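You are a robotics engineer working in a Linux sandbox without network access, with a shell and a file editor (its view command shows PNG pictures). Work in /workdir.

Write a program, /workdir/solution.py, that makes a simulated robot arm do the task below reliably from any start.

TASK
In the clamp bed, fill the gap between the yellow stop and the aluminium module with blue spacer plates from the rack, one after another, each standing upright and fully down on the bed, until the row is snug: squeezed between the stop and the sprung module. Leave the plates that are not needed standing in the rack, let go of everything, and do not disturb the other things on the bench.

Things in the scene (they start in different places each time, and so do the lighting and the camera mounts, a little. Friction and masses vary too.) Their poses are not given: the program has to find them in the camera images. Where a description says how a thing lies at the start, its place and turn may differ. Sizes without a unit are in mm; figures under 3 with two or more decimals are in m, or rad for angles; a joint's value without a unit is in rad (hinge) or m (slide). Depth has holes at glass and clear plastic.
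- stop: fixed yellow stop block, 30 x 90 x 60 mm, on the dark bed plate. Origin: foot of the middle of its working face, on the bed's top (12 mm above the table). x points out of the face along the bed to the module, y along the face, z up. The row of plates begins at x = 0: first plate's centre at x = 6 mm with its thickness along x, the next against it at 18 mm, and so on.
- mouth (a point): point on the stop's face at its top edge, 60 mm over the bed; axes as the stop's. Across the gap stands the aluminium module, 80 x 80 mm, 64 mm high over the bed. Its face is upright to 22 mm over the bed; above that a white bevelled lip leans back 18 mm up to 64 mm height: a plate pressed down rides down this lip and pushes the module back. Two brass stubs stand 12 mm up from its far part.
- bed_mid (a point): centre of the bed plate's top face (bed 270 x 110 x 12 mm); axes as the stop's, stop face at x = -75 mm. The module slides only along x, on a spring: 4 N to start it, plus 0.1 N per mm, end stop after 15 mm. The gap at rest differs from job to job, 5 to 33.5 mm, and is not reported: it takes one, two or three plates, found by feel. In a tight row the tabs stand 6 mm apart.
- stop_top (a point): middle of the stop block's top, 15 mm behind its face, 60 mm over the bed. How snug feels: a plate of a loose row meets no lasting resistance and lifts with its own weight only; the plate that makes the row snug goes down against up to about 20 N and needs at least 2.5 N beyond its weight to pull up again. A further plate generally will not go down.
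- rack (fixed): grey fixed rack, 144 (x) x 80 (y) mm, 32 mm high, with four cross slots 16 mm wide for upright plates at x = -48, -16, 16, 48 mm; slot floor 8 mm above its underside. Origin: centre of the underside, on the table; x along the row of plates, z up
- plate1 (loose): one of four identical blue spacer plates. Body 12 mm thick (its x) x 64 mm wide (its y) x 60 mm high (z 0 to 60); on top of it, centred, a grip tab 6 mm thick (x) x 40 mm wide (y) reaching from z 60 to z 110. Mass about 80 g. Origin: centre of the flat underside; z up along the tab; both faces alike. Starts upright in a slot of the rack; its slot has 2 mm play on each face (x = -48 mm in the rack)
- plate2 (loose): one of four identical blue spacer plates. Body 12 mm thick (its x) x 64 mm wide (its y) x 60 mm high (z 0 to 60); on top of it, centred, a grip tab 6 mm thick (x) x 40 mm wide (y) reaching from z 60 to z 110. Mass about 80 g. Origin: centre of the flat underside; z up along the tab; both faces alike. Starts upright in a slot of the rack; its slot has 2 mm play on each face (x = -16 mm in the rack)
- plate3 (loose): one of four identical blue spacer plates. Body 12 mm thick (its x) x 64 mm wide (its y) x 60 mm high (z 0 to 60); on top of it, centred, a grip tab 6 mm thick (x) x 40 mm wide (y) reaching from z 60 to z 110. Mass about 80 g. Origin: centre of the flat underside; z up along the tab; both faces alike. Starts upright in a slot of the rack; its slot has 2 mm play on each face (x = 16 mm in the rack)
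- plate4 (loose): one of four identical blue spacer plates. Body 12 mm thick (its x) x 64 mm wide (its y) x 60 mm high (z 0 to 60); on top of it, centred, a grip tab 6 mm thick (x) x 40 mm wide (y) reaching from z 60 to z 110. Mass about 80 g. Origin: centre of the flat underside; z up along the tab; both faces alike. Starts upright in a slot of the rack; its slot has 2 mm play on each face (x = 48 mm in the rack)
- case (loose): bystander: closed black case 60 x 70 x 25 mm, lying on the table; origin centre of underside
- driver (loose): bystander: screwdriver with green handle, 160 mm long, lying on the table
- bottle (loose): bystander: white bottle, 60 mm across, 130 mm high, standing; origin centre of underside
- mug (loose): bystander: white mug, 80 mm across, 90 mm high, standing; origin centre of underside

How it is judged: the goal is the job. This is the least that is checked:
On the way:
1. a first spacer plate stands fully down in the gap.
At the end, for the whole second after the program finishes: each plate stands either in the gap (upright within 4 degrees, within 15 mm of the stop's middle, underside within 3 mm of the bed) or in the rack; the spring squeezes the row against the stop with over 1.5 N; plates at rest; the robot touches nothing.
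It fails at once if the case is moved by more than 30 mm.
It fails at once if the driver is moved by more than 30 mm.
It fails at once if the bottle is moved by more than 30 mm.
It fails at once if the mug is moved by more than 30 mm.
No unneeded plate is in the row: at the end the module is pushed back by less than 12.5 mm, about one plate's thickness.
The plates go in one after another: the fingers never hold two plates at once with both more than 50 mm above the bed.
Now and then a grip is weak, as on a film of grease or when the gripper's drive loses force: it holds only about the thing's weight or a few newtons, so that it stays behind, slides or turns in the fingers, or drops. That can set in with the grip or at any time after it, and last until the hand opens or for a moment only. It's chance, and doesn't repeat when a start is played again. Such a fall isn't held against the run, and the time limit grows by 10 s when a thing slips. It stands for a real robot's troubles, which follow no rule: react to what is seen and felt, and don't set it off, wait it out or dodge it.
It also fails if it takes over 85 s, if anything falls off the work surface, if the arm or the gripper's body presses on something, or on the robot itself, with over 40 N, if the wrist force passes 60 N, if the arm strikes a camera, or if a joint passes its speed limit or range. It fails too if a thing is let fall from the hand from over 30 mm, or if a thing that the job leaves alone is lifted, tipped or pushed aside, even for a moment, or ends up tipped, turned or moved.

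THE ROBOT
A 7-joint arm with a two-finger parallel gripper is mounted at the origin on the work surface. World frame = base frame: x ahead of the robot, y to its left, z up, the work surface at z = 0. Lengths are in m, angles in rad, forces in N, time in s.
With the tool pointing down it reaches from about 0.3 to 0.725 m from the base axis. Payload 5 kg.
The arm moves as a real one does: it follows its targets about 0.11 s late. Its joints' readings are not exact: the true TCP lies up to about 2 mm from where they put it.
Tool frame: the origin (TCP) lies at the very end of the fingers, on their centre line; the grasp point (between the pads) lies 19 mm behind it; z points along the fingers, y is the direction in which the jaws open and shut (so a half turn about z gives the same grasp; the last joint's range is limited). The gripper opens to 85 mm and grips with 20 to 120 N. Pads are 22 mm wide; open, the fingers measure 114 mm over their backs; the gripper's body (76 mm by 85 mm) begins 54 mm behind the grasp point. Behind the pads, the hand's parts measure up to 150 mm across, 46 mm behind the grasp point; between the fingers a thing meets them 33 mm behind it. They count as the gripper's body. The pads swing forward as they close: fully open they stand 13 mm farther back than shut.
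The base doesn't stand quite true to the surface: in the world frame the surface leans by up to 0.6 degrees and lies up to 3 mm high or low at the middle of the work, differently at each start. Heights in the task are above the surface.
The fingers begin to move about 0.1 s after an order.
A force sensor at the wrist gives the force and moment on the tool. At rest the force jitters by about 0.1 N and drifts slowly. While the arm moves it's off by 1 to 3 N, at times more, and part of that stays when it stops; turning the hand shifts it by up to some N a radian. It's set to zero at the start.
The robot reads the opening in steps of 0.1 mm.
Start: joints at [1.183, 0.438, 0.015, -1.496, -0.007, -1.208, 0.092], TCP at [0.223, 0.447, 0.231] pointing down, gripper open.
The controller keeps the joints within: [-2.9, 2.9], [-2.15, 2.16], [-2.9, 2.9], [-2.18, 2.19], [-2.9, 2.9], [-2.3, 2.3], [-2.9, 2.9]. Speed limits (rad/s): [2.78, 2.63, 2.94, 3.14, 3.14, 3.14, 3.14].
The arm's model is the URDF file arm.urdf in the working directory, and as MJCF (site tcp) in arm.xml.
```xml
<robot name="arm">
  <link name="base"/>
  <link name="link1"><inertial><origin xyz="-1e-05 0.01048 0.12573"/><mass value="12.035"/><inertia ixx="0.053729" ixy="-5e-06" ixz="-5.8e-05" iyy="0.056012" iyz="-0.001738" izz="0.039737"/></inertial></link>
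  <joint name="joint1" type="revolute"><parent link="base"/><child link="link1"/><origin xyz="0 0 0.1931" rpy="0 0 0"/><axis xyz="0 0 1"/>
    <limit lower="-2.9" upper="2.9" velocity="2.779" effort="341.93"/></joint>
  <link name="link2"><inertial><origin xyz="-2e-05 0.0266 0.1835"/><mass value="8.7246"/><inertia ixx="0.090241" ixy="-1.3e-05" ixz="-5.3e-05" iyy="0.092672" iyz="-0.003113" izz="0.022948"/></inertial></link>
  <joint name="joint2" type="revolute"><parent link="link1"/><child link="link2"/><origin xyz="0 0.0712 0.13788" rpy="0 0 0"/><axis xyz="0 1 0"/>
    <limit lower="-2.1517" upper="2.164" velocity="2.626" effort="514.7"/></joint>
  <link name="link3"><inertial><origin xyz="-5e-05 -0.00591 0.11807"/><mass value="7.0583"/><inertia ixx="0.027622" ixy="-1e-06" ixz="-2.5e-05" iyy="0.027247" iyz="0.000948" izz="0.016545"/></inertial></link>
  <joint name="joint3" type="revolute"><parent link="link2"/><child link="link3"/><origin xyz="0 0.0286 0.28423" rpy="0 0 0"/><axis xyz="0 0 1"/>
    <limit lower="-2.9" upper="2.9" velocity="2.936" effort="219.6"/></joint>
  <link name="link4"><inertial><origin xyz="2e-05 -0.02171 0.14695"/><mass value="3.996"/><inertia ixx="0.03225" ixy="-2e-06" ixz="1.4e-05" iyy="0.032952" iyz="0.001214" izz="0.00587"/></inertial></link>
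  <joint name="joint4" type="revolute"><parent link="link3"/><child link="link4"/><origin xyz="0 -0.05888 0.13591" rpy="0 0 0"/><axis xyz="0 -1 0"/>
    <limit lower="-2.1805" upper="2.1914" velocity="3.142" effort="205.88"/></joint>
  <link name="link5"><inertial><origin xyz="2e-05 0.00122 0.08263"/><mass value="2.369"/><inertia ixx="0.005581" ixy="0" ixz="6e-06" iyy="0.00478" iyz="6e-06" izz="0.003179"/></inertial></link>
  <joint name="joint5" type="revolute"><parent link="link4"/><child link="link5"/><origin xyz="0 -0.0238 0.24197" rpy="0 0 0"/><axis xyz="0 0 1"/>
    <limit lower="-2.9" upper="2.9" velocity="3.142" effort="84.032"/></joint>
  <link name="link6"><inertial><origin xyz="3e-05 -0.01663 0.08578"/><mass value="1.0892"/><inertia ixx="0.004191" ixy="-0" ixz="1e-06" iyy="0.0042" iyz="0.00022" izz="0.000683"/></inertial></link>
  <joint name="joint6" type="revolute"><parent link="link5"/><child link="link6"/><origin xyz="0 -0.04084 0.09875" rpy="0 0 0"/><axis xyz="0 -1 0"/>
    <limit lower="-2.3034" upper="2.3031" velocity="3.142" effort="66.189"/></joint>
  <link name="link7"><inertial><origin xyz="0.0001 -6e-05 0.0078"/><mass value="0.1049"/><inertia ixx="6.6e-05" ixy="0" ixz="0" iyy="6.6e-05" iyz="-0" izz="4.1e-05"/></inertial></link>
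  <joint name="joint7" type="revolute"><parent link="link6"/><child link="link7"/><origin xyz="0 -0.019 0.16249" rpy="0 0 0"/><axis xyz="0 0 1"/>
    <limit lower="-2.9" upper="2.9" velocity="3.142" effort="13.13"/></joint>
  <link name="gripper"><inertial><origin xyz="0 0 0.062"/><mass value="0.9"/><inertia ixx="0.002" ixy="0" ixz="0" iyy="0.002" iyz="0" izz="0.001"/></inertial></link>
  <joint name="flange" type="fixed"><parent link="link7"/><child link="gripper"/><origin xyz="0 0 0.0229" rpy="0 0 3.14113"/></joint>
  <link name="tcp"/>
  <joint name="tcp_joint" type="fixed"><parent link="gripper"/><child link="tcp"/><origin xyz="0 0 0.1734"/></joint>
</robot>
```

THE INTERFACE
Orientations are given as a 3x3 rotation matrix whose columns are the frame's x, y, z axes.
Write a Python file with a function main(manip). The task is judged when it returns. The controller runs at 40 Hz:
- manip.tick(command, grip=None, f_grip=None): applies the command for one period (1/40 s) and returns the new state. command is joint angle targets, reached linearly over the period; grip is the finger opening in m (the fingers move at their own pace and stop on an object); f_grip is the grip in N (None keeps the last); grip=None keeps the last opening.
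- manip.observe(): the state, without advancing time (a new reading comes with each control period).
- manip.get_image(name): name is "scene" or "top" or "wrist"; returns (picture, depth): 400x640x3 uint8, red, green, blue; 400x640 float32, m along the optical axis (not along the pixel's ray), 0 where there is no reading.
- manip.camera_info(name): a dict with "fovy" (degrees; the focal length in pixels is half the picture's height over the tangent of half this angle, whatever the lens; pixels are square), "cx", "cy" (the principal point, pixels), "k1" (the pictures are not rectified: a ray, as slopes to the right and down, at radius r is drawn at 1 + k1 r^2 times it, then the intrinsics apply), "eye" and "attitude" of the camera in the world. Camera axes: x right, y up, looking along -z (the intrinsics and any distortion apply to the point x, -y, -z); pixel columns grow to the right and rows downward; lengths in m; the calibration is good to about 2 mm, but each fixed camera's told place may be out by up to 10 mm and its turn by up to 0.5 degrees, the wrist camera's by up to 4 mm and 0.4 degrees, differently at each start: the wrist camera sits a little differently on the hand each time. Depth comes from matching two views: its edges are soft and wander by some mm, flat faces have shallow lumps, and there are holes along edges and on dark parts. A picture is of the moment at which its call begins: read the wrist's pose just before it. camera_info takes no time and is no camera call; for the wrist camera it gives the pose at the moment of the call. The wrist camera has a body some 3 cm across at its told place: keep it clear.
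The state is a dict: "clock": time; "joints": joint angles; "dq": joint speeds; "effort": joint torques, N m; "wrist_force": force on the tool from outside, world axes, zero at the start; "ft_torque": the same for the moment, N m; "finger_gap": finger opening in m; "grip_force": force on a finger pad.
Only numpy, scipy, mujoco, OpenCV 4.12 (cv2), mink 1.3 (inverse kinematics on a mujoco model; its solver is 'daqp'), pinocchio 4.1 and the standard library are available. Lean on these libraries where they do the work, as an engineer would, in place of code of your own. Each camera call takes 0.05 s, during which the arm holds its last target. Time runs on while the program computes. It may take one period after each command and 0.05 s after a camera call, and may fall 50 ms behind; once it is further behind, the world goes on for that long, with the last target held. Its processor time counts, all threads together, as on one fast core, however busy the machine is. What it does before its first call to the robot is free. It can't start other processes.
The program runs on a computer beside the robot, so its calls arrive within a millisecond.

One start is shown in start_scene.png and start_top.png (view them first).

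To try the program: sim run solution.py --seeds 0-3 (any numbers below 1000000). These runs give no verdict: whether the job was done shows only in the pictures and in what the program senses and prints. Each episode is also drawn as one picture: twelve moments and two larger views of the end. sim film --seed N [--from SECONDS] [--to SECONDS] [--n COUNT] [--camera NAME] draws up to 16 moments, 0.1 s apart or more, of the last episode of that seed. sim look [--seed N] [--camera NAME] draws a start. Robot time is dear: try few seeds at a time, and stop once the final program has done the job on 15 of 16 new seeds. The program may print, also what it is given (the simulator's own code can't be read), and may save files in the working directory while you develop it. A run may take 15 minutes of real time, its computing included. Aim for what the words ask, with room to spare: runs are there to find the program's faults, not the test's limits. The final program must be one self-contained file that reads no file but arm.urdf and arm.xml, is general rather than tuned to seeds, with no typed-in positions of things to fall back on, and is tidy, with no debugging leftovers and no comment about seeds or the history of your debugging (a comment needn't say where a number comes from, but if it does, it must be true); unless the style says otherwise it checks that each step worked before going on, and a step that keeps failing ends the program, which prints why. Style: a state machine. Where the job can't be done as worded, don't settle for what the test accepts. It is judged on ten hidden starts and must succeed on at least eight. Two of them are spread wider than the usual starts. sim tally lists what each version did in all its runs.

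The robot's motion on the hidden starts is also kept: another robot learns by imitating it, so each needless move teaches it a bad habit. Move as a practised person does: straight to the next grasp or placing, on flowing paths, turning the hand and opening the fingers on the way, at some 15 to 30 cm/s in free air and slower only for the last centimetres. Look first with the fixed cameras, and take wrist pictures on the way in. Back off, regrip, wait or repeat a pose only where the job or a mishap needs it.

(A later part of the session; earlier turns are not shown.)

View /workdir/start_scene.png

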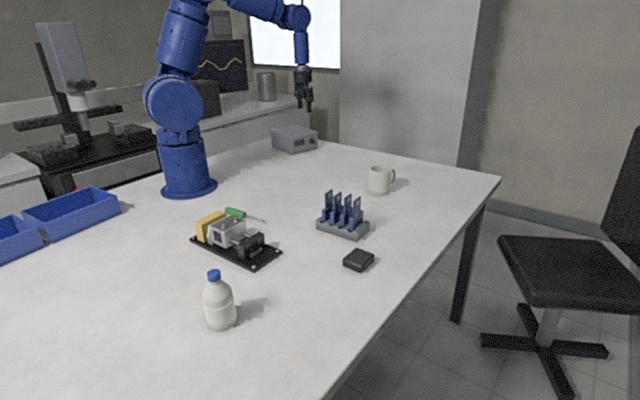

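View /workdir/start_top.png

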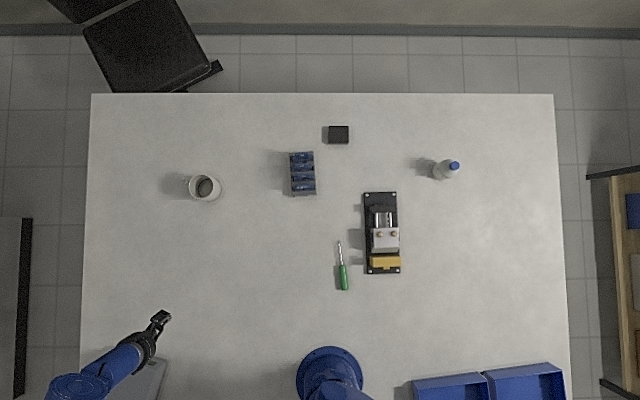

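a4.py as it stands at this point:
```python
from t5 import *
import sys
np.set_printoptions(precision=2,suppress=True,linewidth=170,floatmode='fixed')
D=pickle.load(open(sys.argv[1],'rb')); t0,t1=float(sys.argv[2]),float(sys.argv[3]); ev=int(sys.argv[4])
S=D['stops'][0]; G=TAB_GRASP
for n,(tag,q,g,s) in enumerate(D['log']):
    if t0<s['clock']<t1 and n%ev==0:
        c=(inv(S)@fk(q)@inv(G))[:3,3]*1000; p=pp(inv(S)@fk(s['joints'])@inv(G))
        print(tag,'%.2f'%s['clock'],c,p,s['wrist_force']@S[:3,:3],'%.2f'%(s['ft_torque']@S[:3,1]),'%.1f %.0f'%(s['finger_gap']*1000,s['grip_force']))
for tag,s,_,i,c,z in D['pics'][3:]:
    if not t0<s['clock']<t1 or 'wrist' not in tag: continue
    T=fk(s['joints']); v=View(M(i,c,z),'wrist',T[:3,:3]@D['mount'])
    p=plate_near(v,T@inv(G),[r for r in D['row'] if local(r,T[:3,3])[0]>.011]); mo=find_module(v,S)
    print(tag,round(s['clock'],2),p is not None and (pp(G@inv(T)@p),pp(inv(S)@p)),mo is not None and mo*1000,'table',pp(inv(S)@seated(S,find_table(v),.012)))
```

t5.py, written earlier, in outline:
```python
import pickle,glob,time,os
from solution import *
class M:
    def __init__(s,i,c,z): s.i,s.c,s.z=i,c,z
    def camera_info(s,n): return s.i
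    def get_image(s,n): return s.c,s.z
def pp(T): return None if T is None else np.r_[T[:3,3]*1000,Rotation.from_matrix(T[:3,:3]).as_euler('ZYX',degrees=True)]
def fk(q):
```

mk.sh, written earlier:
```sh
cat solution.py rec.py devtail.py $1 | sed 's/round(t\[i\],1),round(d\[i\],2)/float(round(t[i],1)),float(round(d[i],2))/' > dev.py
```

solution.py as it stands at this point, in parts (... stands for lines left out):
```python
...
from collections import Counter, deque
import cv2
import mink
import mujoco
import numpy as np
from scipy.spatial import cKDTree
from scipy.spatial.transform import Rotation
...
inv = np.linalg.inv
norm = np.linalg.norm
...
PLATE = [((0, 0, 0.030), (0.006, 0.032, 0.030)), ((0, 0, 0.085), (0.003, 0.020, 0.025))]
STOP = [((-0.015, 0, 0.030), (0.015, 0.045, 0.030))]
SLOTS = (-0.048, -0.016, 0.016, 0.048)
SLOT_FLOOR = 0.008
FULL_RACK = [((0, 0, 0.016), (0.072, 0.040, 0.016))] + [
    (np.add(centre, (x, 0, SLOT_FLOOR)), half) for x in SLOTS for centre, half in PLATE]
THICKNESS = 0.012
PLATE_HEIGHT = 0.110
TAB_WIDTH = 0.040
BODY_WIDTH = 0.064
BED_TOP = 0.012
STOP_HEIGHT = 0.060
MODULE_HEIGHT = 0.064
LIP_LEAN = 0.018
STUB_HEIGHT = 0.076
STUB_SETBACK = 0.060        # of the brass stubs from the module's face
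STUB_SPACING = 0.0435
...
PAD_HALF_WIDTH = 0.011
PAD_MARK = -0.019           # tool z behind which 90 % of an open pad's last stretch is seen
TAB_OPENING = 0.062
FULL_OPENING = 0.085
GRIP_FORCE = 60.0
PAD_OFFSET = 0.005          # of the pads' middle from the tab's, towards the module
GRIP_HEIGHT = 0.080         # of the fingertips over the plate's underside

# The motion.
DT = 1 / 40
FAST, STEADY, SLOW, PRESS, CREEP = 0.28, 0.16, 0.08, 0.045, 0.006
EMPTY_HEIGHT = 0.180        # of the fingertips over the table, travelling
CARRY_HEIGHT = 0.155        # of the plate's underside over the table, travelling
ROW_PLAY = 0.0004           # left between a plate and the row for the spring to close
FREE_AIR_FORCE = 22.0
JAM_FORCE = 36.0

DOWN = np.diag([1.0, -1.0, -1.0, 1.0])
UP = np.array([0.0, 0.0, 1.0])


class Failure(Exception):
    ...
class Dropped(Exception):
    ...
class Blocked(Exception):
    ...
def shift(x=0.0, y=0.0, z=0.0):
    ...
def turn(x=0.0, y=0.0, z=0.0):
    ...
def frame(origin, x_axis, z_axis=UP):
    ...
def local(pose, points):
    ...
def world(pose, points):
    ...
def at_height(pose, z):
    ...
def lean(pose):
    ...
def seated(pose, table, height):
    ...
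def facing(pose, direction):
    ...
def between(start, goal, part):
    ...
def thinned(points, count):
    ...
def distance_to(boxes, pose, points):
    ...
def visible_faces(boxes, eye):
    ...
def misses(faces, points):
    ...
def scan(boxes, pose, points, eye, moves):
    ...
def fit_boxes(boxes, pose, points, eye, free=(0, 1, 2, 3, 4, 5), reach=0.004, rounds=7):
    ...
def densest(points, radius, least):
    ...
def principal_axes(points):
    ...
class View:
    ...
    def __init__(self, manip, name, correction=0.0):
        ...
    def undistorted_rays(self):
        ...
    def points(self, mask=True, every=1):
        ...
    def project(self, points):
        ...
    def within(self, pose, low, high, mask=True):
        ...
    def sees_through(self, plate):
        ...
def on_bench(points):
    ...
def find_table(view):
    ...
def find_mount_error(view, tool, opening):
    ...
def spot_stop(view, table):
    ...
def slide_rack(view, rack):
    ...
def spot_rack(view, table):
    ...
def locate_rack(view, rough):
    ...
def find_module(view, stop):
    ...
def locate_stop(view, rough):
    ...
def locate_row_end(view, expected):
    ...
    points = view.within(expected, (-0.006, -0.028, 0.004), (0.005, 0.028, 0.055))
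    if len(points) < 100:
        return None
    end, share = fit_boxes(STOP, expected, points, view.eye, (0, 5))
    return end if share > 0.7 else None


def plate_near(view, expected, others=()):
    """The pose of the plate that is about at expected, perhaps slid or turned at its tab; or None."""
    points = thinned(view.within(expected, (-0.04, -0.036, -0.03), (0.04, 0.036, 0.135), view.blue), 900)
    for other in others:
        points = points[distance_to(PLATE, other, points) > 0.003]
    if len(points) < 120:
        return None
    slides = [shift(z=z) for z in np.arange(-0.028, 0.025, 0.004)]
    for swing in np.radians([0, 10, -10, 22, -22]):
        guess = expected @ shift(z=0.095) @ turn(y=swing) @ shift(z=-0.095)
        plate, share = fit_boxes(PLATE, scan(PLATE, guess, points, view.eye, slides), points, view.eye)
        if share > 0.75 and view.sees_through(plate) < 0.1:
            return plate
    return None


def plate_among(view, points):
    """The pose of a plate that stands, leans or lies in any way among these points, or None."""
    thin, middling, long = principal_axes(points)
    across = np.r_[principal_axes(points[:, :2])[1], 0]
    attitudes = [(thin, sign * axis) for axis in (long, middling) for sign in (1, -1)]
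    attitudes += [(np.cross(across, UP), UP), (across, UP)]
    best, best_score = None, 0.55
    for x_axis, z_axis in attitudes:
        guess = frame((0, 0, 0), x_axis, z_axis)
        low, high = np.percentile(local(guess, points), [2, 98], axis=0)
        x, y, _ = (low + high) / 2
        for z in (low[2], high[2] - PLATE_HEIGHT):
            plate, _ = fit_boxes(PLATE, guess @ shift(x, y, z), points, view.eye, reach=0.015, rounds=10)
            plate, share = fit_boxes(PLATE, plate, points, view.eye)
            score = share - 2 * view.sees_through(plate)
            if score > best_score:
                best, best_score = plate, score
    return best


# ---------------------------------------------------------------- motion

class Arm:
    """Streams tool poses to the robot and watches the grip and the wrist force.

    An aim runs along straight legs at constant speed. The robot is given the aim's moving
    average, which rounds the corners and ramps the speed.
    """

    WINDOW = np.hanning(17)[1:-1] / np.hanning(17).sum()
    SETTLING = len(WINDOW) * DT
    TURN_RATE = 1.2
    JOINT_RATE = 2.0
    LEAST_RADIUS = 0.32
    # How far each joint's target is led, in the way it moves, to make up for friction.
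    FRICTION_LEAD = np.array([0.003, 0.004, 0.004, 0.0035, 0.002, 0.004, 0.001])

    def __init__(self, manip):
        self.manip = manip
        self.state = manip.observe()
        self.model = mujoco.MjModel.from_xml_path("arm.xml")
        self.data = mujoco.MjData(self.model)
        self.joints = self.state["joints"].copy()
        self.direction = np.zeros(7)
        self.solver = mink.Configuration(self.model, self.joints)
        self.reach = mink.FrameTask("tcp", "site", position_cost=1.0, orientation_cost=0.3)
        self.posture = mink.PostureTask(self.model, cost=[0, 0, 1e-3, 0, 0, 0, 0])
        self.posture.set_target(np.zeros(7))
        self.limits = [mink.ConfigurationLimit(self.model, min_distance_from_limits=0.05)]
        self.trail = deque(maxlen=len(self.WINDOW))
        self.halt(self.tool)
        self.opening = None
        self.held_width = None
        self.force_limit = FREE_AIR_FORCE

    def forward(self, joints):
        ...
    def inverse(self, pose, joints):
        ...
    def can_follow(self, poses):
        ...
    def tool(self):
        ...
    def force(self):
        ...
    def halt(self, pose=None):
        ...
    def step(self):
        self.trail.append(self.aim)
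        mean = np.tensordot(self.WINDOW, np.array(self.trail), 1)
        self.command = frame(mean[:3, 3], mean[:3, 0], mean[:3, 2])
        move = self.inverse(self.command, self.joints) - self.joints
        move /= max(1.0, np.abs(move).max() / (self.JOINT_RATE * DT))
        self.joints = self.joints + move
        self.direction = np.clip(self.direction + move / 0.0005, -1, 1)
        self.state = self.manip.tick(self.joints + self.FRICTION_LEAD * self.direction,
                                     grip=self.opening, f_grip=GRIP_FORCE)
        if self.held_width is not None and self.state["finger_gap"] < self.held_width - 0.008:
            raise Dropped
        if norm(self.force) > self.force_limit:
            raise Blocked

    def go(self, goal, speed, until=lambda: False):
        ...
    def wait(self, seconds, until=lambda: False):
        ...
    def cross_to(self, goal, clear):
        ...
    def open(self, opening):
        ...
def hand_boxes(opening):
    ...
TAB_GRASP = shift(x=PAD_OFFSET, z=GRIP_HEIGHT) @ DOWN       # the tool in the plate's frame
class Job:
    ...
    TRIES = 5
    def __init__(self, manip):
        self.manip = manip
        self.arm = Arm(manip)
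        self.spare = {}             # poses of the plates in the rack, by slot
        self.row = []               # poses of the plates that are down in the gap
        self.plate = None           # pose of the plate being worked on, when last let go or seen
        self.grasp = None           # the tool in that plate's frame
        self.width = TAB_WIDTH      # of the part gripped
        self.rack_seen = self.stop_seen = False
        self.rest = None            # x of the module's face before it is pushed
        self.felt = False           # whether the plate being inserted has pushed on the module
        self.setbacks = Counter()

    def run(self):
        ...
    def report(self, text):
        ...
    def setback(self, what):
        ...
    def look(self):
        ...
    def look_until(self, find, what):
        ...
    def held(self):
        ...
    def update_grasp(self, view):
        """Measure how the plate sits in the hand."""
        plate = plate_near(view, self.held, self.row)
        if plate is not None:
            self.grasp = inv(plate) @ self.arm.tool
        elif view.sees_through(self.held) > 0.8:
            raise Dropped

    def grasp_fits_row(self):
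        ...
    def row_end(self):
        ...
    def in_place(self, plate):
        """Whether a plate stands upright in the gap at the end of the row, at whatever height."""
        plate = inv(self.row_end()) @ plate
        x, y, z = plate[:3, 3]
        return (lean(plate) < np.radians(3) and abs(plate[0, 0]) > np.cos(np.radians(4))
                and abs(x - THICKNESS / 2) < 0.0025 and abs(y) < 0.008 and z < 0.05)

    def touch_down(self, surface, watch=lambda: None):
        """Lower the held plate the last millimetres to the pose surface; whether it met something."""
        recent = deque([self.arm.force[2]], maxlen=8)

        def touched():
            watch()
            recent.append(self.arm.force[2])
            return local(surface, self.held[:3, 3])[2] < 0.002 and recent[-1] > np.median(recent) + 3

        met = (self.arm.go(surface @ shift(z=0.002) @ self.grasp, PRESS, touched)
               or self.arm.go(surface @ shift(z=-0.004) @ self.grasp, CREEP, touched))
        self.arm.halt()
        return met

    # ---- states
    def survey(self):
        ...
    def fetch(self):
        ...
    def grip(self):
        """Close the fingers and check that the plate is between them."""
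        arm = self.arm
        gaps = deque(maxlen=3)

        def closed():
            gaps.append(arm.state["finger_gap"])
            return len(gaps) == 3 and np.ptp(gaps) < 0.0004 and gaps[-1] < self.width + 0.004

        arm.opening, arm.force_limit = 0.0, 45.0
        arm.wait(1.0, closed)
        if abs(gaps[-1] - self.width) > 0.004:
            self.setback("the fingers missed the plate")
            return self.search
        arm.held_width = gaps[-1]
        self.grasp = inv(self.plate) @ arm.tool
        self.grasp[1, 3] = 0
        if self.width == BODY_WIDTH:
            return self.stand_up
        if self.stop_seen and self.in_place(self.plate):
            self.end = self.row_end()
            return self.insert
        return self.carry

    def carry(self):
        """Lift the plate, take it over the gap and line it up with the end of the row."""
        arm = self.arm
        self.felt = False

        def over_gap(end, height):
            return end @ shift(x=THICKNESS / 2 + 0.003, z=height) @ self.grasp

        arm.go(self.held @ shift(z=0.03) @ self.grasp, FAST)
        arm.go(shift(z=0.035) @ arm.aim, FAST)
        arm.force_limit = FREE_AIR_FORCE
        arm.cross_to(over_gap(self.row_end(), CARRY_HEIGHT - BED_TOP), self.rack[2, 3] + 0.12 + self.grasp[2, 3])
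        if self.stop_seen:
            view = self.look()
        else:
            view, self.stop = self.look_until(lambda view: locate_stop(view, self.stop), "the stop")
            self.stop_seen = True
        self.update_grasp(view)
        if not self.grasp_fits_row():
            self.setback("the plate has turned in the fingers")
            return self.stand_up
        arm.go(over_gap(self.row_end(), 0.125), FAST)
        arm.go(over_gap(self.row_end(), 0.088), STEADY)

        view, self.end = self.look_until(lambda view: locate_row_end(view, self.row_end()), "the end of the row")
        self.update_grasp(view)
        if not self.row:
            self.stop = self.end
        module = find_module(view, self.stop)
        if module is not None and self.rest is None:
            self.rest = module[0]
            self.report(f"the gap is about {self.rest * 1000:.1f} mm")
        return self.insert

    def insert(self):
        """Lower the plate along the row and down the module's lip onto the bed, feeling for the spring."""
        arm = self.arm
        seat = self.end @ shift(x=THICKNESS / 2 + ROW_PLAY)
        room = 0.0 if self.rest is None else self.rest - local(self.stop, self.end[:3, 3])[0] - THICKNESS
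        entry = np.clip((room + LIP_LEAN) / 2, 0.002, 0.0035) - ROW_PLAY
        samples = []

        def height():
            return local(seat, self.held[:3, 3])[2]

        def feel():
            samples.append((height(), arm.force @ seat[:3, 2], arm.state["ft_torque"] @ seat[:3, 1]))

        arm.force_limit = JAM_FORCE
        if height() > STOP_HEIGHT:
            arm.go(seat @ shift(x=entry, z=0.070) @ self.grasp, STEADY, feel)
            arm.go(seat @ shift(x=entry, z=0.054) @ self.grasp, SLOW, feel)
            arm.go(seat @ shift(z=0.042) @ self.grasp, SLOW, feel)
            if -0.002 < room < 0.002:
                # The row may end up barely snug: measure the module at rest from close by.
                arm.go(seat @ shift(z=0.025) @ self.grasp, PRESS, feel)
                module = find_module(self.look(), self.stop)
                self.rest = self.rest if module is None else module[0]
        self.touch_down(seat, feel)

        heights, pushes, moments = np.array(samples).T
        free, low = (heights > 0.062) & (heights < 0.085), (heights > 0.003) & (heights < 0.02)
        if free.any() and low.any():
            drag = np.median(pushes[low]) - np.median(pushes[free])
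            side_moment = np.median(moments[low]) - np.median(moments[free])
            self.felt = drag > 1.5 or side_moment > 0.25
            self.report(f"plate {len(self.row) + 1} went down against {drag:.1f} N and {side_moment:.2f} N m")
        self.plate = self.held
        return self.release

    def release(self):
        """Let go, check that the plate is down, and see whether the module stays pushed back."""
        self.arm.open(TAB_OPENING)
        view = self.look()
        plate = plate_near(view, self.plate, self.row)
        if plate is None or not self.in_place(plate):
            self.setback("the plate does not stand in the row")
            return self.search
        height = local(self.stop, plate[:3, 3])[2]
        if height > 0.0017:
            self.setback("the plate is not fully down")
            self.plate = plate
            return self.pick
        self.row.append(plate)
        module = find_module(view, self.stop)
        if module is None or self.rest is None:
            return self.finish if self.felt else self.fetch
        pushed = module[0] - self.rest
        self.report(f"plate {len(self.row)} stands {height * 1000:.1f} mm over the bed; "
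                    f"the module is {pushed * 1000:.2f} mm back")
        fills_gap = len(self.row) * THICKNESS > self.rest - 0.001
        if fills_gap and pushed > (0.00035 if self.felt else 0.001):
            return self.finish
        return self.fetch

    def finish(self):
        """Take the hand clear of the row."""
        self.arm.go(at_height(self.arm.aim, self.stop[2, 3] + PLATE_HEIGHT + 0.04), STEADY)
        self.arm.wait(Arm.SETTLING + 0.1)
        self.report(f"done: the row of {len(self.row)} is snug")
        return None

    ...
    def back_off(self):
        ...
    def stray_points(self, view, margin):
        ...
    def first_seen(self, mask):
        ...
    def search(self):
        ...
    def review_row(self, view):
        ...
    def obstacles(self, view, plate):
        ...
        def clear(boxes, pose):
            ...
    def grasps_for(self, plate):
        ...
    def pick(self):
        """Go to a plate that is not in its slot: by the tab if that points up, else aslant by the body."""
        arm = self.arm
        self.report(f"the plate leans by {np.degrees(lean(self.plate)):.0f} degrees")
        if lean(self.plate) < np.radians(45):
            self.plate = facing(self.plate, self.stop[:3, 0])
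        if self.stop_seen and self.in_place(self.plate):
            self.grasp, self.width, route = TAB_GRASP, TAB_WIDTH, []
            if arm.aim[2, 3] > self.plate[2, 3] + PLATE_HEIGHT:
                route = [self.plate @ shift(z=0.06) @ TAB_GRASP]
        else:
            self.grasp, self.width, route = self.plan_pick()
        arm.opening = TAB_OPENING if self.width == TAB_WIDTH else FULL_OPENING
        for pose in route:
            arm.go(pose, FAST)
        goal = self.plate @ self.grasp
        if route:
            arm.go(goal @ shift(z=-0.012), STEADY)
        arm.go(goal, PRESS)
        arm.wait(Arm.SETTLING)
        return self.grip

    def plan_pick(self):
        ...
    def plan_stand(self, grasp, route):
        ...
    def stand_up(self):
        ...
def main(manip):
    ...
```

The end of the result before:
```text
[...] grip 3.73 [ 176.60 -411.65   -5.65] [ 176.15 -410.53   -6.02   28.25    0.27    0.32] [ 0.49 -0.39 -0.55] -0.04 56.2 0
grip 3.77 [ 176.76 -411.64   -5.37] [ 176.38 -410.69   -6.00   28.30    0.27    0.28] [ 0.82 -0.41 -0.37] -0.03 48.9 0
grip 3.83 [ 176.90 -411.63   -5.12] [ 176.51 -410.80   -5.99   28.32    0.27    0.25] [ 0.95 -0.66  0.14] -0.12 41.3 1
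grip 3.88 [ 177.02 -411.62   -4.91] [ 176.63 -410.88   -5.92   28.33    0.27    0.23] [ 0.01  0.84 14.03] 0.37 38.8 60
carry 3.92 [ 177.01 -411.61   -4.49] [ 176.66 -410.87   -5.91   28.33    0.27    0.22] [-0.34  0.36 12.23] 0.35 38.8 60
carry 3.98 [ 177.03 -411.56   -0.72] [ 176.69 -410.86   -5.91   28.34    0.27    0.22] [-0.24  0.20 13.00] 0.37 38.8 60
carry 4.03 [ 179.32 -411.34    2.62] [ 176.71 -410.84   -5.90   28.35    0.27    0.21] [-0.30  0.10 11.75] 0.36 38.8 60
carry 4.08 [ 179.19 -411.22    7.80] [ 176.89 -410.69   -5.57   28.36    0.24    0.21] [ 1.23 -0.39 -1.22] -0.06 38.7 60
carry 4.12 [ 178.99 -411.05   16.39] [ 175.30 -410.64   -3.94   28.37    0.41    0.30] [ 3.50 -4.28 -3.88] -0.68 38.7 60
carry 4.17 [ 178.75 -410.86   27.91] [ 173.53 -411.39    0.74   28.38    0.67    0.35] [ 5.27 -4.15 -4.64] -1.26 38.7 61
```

```bash
cd /workdir; python a4.py data/r_4944903.pk 6.6 7.2 1 | cut -c1-150; cat > a5.py <<'E'
from t5 import *
import sys
D=pickle.load(open(sys.argv[1],'rb')); L=Arm.FRICTION_LEAD
Q=np.array([l[1] for l in D['log']]);J=np.array([l[3]['joints'] for l in D['log']]);t=np.array([l[3]['clock'] for l in D['log']])
q=Q[0].copy();dr=np.zeros(7);R=[]
for c in Q:
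    lo,hi=q-.2,q+.2
    for _ in range(30):
        mid=(lo+hi)/2; up=mid+L*np.clip(dr+(mid-q)/.0005,-1,1)<c; lo=np.where(up,mid,lo);hi=np.where(up,hi,mid)
    dr=np.clip(dr+(lo-q)/.0005,-1,1);q=lo;R.append(q)
Q=np.array(R)
im=np.full((1400,1800,3),255,'u1')
for j in range(7):
    e=J[:,j]-np.interp(t-.11,t,Q[:,j]); vq=np.gradient(Q[:,j],t)
    cv2.line(im,(0,100+200*j),(1800,100+200*j),(200,200,200))
    for y,col in ((e*10000,(0,0,255)),(vq*150,(255,0,0))): cv2.polylines(im,[np.c_[t*110,100+200*j-y].astype('i4')],False,col)
cv2.imwrite('m.png',im)
E
python a5.py data/r_5019094.pk
```

View /workdir/m.png

```text
insert 6.62 [6.58 0.47 5.64] [ 7.92  0.82 11.42  0.15 -1.38 -0.04] [5.97 0.80 5.45] -1.06 38.3 62
insert 6.65 [6.58 0.48 4.64] [ 7.95  0.86 10.32  0.15 -1.38 -0.03] [5.98 0.86 4.69] -1.08 38.3 62
insert 6.67 [6.58 0.48 3.74] [ 7.97  0.89  9.20  0.15 -1.39 -0.03] [5.91 0.70 5.15] -1.11 38.3 62
insert 6.70 [6.57 0.49 2.93] [ 8.00  0.92  8.14  0.15 -1.39 -0.03] [5.89 0.73 4.97] -1.15 38.3 62
insert 6.72 [6.57 0.49 2.24] [ 8.01  0.93  7.10  0.15 -1.39 -0.03] [6.80 0.53 4.95] -1.20 38.3 62
insert 6.75 [6.57 0.49 1.67] [ 8.02  0.95  6.10  0.15 -1.39 -0.03] [7.16 0.57 5.61] -1.25 38.3 62
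insert 6.78 [6.56 0.50 1.22] [ 8.03  0.96  5.17  0.15 -1.39 -0.03] [7.41 0.46 5.46] -1.29 38.3 62
insert 6.80 [6.56 0.50 0.86] [ 8.06  0.99  4.34  0.15 -1.39 -0.02] [ 7.14 -0.05  4.84] -1.33 38.3 62
insert 6.83 [6.56 0.50 0.59] [ 8.06  1.03  3.59  0.15 -1.39 -0.02] [ 6.89 -0.16  4.85] -1.36 38.3 62
insert 6.85 [6.56 0.50 0.39] [ 8.05  1.06  2.95  0.16 -1.38 -0.02] [ 6.92 -0.08  4.80] -1.38 38.3 62
insert 6.88 [6.56 0.50 0.21] [ 8.11  1.07  2.67  0.16 -1.39 -0.02] [ 3.99  5.01 32.25] -0.86 38.5 65
release 6.90 [6.61 0.48 0.31] [ 8.10  1.08  2.57  0.16 -1.38 -0.02] [ 3.80  7.21 45.99] -0.81 38.5 67
release 6.92 [6.65 0.46 0.41] [ 8.10  1.08  2.58  0.16 -1.38 -0.02] [ 3.67  6.96 44.34] -0.79 38.5 66
release 6.95 [6.69 0.45 0.49] [ 8.10  1.08  2.58  0.16 -1.38 -0.02] [ 3.64  7.15 44.36] -0.80 38.5 66
release 6.97 [6.73 0.43 0.57] [ 8.11  1.08  2.58  0.16 -1.38 -0.02] [ 3.64  7.04 44.42] -0.78 38.5 66
release 7.00 [6.77 0.42 0.64] [ 7.92  1.13  2.19  0.17 -1.36 -0.01] [ 0.04 -0.72 -0.72] 0.04 40.8 0
release 7.03 [6.80 0.40 0.71] [ 7.64  1.12  2.01  0.16 -1.34 -0.00] [ 0.20 -1.06  0.19] 0.01 44.4 0
release 7.05 [6.83 0.39 0.77] [ 7.09  1.27  1.66  0.14 -1.29  0.02] [ 0.23 -0.23 -0.58] 0.02 47.9 0
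release 7.08 [6.86 0.38 0.83] [ 6.57  1.28  1.39  0.13 -1.25  0.04] [-0.09 -0.91  0.00] 0.02 51.7 0
finish 7.15 [6.83 0.39 1.02] [ 5.71  1.21  0.92  0.09 -1.18  0.08] [ 0.07 -0.41 -1.06] 0.03 61.5 0
finish 7.17 [6.77 0.43 1.88] [ 5.68  1.02  0.90  0.11 -1.17  0.06] [-0.44 -0.90 -0.63] 0.03 61.9 0
release:wrist 7.08 (array([-0.15, -0.14, -1.33, -0.38,  1.56, -0.13]), array([ 6.45,  1.14,  0.05, -0.25,  0.31, -0.09])) [13.07  1.51] table [-0.00 -
```

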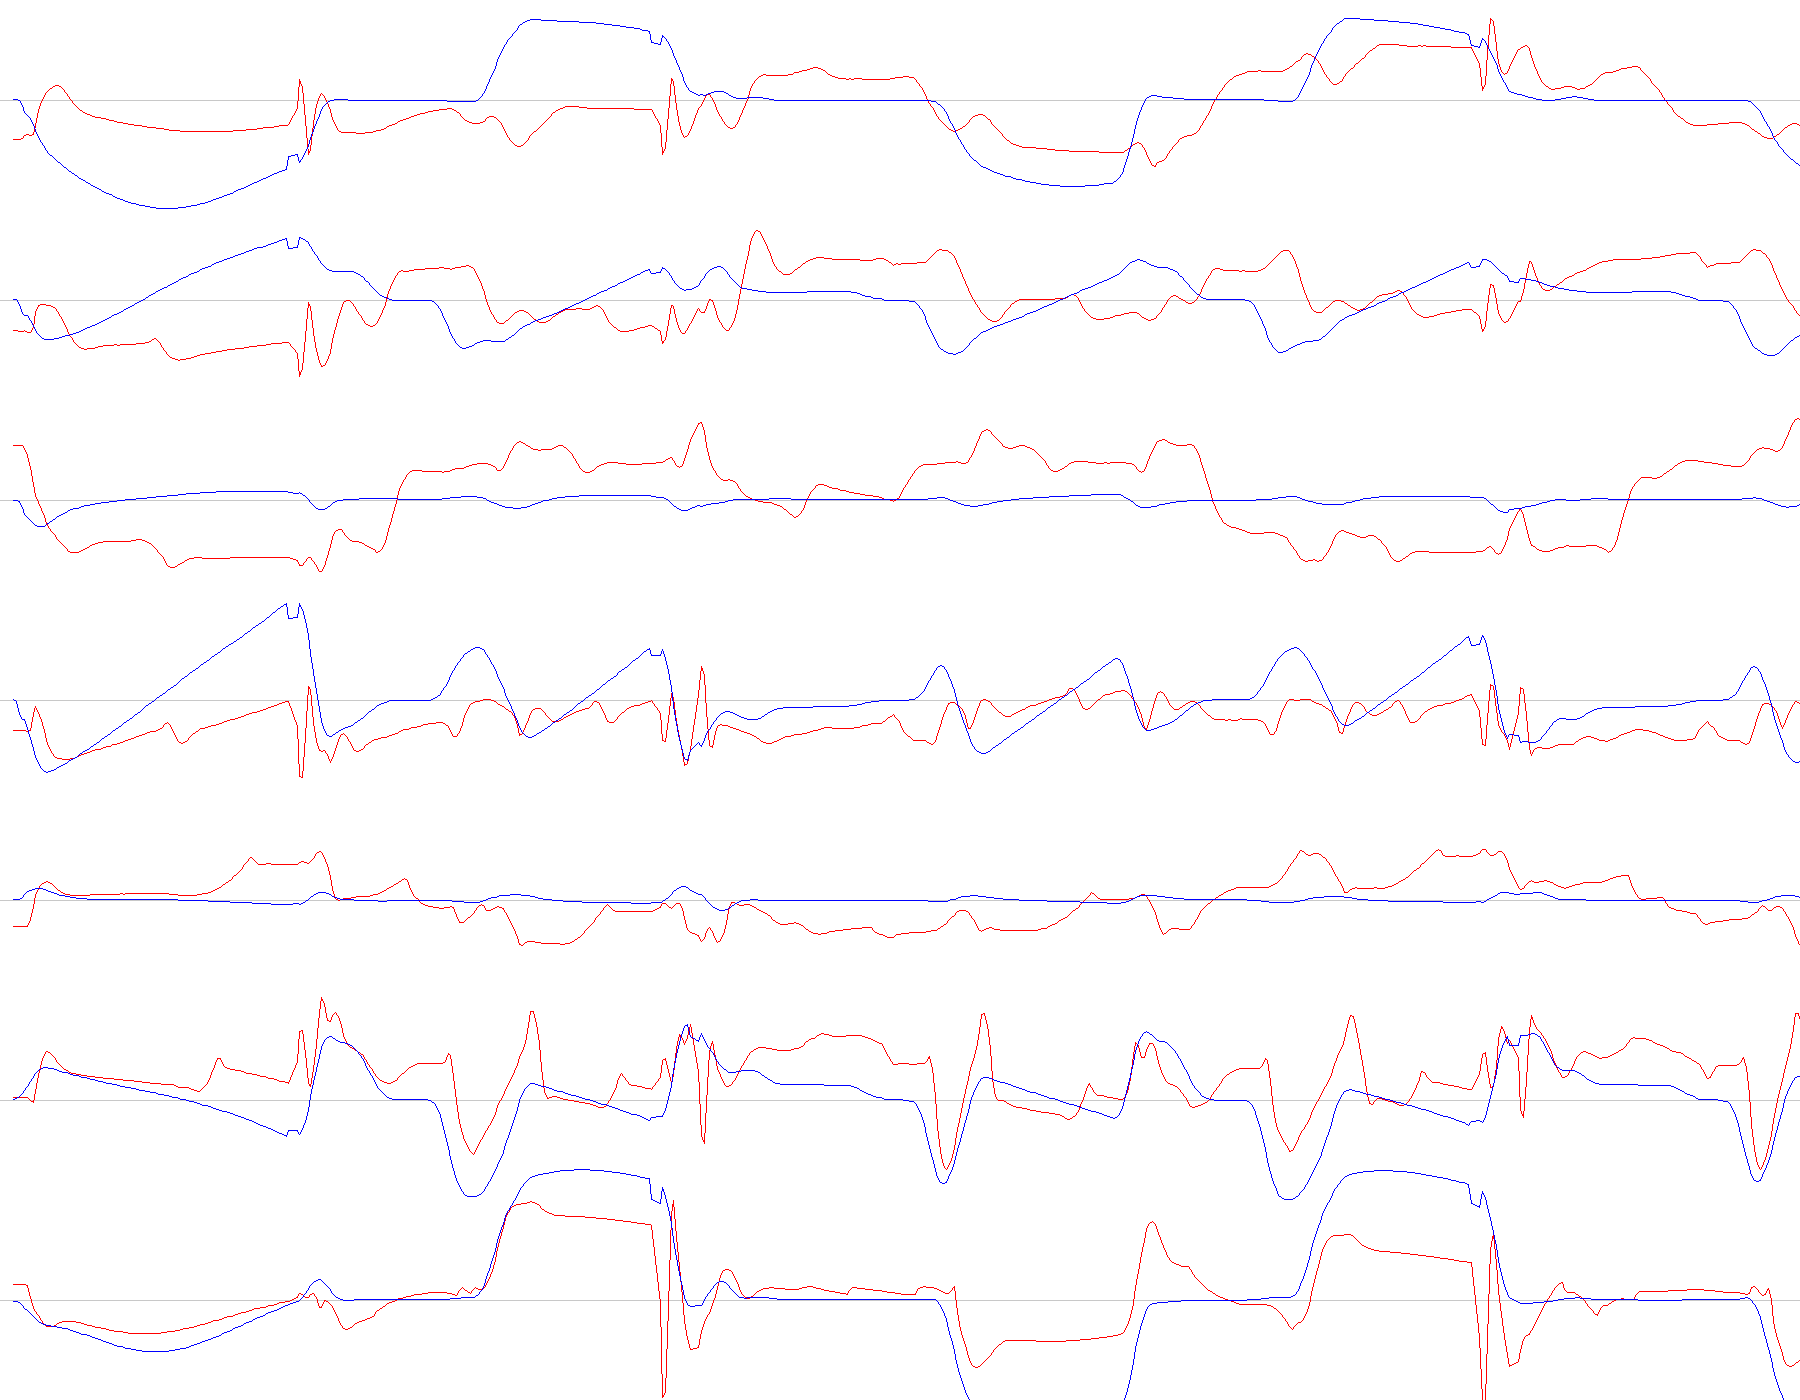

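```bash
cd /workdir; python - <<'E'
s=open('solution.py').read()
def R(a,b,n=1):
    global s
    assert s.count(a)>=1,a
    s=s.replace(a,b)
R('''    # How far each joint's target is led, in the way it moves, to make up for friction.
    FRICTION_LEAD = np.array([0.003, 0.004, 0.004, 0.0035, 0.002, 0.004, 0.001])
''','')
R('''        self.direction = np.zeros(7)
''','')
R('''        self.direction = np.clip(self.direction + move / 0.0005, -1, 1)
        self.state = self.manip.tick(self.joints + self.FRICTION_LEAD * self.direction,
                                     grip=self.opening, f_grip=GRIP_FORCE)
''','''        self.state = self.manip.tick(self.joints, grip=self.opening, f_grip=GRIP_FORCE)
''')
R('0.045, 0.006\n','0.045, 0.005\n')
R('''ROW_PLAY = 0.0004           # left between a plate and the row for the spring to close
''','''FIRST_PLAY = 0.0010         # left between the first plate and the stop, for the spring to close
ROW_PLAY = 0.0005           # and between a further plate and the row
MODULE_TRAVEL = 0.013       # the farthest the module is pushed back
''')
R('''scan(PLATE, guess, points, view.eye, slides), points, view.eye)''','''scan(PLATE, guess, points, view.eye, slides), points, view.eye, free)''')
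R('def plate_near(view, expected, others=()):','def plate_near(view, expected, others, free=(0, 1, 2, 3, 4, 5)):')
R('plate_near(view, self.held, self.row)','plate_near(view, self.held, self.row, free=(0, 2, 4, 5))')
R("shift(z=0.002) @ self.grasp, PRESS","shift(z=0.0022) @ self.grasp, PRESS")
R('''        self.felt = False           # whether''','''        self.drift = None           # how the clamp seems to move between a high and a low picture
        self.felt = False           # whether''')
R('''        if module is not None and self.rest is None:
            self.rest = module[0]
            self.report(f"the gap is about {self.rest * 1000:.1f} mm")
        return self.insert
''','''        if module is not None and self.rest is None:
            self.rest = module[0]
            self.report(f"the gap is about {self.rest * 1000:.1f} mm")
        if self.drift is not None:
            self.end = self.end @ self.drift
        return self.insert
''')
R('''        seat = self.end @ shift(x=THICKNESS / 2 + ROW_PLAY)
        room = 0.0 if self.rest is None else self.rest - local(self.stop, self.end[:3, 3])[0] - THICKNESS
        entry = np.clip((room + LIP_LEAN) / 2, 0.002, 0.0035) - ROW_PLAY
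''','''        room = 0.0 if self.rest is None else self.rest - local(self.stop, self.end[:3, 3])[0] - THICKNESS
        play = min(ROW_PLAY if self.row else FIRST_PLAY, room + MODULE_TRAVEL)
        entry = np.clip((room + LIP_LEAN) / 2, 0.002, 0.0035) - play
        seat = self.end @ shift(x=THICKNESS / 2 + play)
''')
R("if -0.002 < room < 0.002:","if abs(self.spare_room()) < 0.0015:") if False else None
R('''            if -0.002 < room < 0.002:
''','''            if not self.row and abs(room) < 0.002:
''')
R('''            return self.finish
        return self.fetch
''','''            return self.finish
        if self.drift is None:
            self.drift = shift(0 if self.felt else pushed, 0, height)
        if not self.felt:
            self.rest = module[0]
        return self.fetch
''')
open('solution.py','w').write(s)
E
grep -n "self.rest\|drift" solution.py
```

```text
579:        self.rest = None            # x of the module's face before it is pushed
580:        self.drift = None           # how the clamp seems to move between a high and a low picture
755:        if module is not None and self.rest is None:
756:            self.rest = module[0]
757:            self.report(f"the gap is about {self.rest * 1000:.1f} mm")
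758:        if self.drift is not None:
759:            self.end = self.end @ self.drift
765:        room = 0.0 if self.rest is None else self.rest - local(self.stop, self.end[:3, 3])[0] - THICKNESS
786:                self.rest = self.rest if module is None else module[0]
814:        if module is None or self.rest is None:
816:        pushed = module[0] - self.rest
819:        fills_gap = len(self.row) * THICKNESS > self.rest - 0.001
822:        if self.drift is None:
823:            self.drift = shift(0 if self.felt else pushed, 0, height)
825:            self.rest = module[0]
```

```bash
cd /workdir; python - <<'E'
s=open('solution.py').read()
def R(a,b,n=1):
    global s
    assert s.count(a)>=1,a
    s=s.replace(a,b)
R('''        self.rest = None            # x of the module's face before it is pushed
        self.drift = None           # how the clamp seems to move between a high and a low picture
''','''        self.gap = None             # from the stop to the module at rest, seen from above the mouth
        self.rest = None            # the same, from the closest picture so far
        self.drift = np.eye(4)      # how the clamp seems to move between a high and a low picture
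        self.seat = None            # where the plate being inserted is to stand
        self.room = None            # what that plate leaves of the gap; negative if it must push
''')
a=s.index('        view, self.end = self.look_until'); b=s.index('        samples = []')
s=s[:a]+'''        view, end = self.look_until(lambda view: locate_row_end(view, self.row_end()), "the end of the row")
        self.update_grasp(view)
        if not self.row:
            self.stop = end
        if self.gap is None:
            module = find_module(view, self.stop)
            if module is None:
                _, module = self.look_until(lambda view: find_module(view, self.stop), "the module")
            self.gap = self.rest = module[0]
            self.report(f"the gap looks {self.gap * 1000:.1f} mm wide")
        room = self.gap - local(self.stop, end[:3, 3])[0] - THICKNESS
        play = min(ROW_PLAY if self.row else FIRST_PLAY, room + MODULE_TRAVEL)
        self.seat, self.room = end @ self.drift @ shift(x=THICKNESS / 2 + play), room - play
        return self.insert

    def insert(self):
        """Lower the plate along the row and down the module's lip onto the bed, feeling for the spring."""
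        arm, seat = self.arm, self.seat
        entry = np.clip((self.room + LIP_LEAN - 0.001) / 2, 0.0015, 0.003)
'''+s[b:]
R('if not self.row and abs(room) < 0.002:','if not self.row and -0.003 < self.room < 0.001:')
R('''        if self.stop_seen and self.in_place(self.plate):
            self.end = self.row_end()
            return self.insert
''','''        if self.in_place(self.plate):
            x, y, _ = local(self.stop, self.plate[:3, 3])
            self.seat = self.stop @ shift(x, y, self.drift[2, 3])
            return self.insert
''')
R('if self.stop_seen and self.in_place(self.plate):','if self.in_place(self.plate):')
R('''        return (lean(plate) < np.radians(3) and abs(plate[0, 0]) > np.cos(np.radians(4))
''','''        return (self.seat is not None and lean(plate) < np.radians(3.5) and abs(plate[0, 0]) > np.cos(np.radians(5))
''')
R('abs(x - THICKNESS / 2) < 0.0025 and','abs(x - THICKNESS / 2 - 0.001) < 0.003 and')
a=s.index('        height = local(self.stop, plate[:3, 3])[2]'); b=s.index('    def finish')
s=s[:a]+'''        height = local(find_table(view), plate[:3, 3])[2] - BED_TOP
        if height > 0.0015:
            self.setback("the plate is not fully down")
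            self.plate = plate
            return self.pick
        self.row.append(plate)
        fills_gap = len(self.row) * THICKNESS > self.gap - 0.001
        module = find_module(view, self.stop)
        if module is None:
            return self.finish if fills_gap and self.felt else self.fetch
        pushed = module[0] - self.rest
        self.report(f"plate {len(self.row)} stands {height * 1000:.1f} mm over the bed; "
                    f"the module is {pushed * 1000:.2f} mm back")
        if fills_gap and pushed > (0.00035 if self.felt else 0.001):
            return self.finish
        self.rest = module[0]
        self.drift = shift(self.rest - self.gap, 0, local(self.stop, plate[:3, 3])[2])
        return self.fetch

'''+s[b:]
open('solution.py','w').write(s)
E
wc solution.py; sh mk.sh; sim run dev.py --seeds 0,2,4,5
```

```text
 1026  5474 46089 solution.py
seed 0: ran (26.97 s)
  peaks (forces smoothed over 0.04 s; joint_speed as a share of its limit): {'wrist_N': 25.14, 'joint_speed': 0.28}
  printed:
      6.3 s  the gap looks 31.4 mm wide
      8.7 s  plate 1 went down against -0.1 N and -0.00 N m
      8.9 s  plate 1 stands -0.3 mm over the bed; the module is 0.73 mm back
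     16.6 s  plate 2 went down against 0.6 N and 0.00 N m
     16.8 s  plate 2 stands -0.2 mm over the bed; the module is -0.01 mm back
     24.5 s  plate 3 went down against 2.1 N and 1.18 N m
     24.7 s  plate 3 stands -0.2 mm over the bed; the module is 4.52 mm back
     25.7 s  done: the row of 3 is snug
    stalls []
    {'fetch': 5.5, 'grip': 16.8, 'carry': 14.7, 'insert': 7.6, 'release': 28.2, 'finish': 4.3}
    data/r_5019094.pk
seed 2: ran (29.8 s)
  peaks (forces smoothed over 0.04 s; joint_speed as a share of its limit): {'wrist_N': 34.11, 'joint_speed': 0.27}
  printed:
      6.4 s  the gap looks 24.0 mm wide
      8.6 s  plate 1 went down against 0.0 N and -0.00 N m
      8.8 s  plate 1 stands -0.1 mm over the bed; the module is 0.34 mm back
     16.6 s  plate 2 went down against 2.4 N and 0.78 N m
     16.8 s  plate 2 stands -0.1 mm over the bed; the module is 0.27 mm back
     20.5 s  the plate slipped from the fingers
     21.1 s  the plate leans by 0 degrees
     27.3 s  plate 3 went down against 3.4 N and 0.21 N m
     27.5 s  plate 3 stands -0.2 mm over the bed; the module is 12.03 mm back
     28.5 s  done: the row of 3 is snug
    stalls []
    {'fetch': 3.9, 'grip': 26.1, 'carry': 21.0, 'insert': 17.8, 'release': 36.9, 'search': 2.4, 'pick': 2.8, 'finish': 2.6}
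    data/r_4920085.pk
seed 4: ran (22.27 s)
  peaks (forces smoothed over 0.04 s; joint_speed as a share of its limit): {'wrist_N': 25.14, 'joint_speed': 0.28}
  printed:
      4.4 s  the plate slipped from the fingers
      5.1 s  the plate leans by 1 degrees
      9.1 s  the gap looks 21.2 mm wide
     11.2 s  plate 1 went down against 0.1 N and -0.31 N m
     11.4 s  plate 1 stands 0.4 mm over the bed; the module is 0.60 mm back
     19.8 s  plate 2 went down against 4.2 N and 0.07 N m
     20.0 s  plate 2 stands 1.2 mm over the bed; the module is 3.58 mm back
     21.0 s  done: the row of 2 is snug
    stalls []
    {'fetch': 4.2, 'grip': 27.9, 'carry': 25.8, 'search': 2.6, 'pick': 2.1, 'insert': 7.1, 'release': 25.7, 'finish': 1.9}
    data/r_4883543.pk
seed 5: ran (29.37 s)
  peaks (forces smoothed over 0.04 s; joint_speed as a share of its limit): {'wrist_N': 28.83, 'joint_speed': 0.26}
  printed:
      3.4 s  the plate slipped from the fingers
      4.2 s  the plate leans by 0 degrees
      8.2 s  the gap looks 33.7 mm wide
     10.5 s  plate 1 went down against 0.4 N and -0.01 N m
     10.7 s  plate 1 stands -0.0 mm over the bed; the module is 0.56 mm back
     18.7 s  plate 2 went down against -0.3 N and -0.02 N m
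     18.9 s  plate 2 stands -0.1 mm over the bed; the module is -0.05 mm back
     26.9 s  plate 3 went down against 3.0 N and 0.53 N m
     27.1 s  plate 3 stands -0.1 mm over the bed; the module is 2.61 mm back
     28.1 s  done: the row of 3 is snug
    stalls []
    {'fetch': 6.1, 'grip': 33.1, 'carry': 30.1, 'search': 2.8, 'pick': 3.1, 'insert': 12.8, 'release': 29.4, 'finish': 2.6}
    data/r_4915015.pk
seed 0 drawn, picture: /workdir/pics/film_17_0.png
seed 2 drawn, picture: /workdir/pics/film_17_2.png
seed 4 drawn, picture: /workdir/pics/film_17_4.png
seed 5 drawn, picture: /workdir/pics/film_17_5.png
4 run
```

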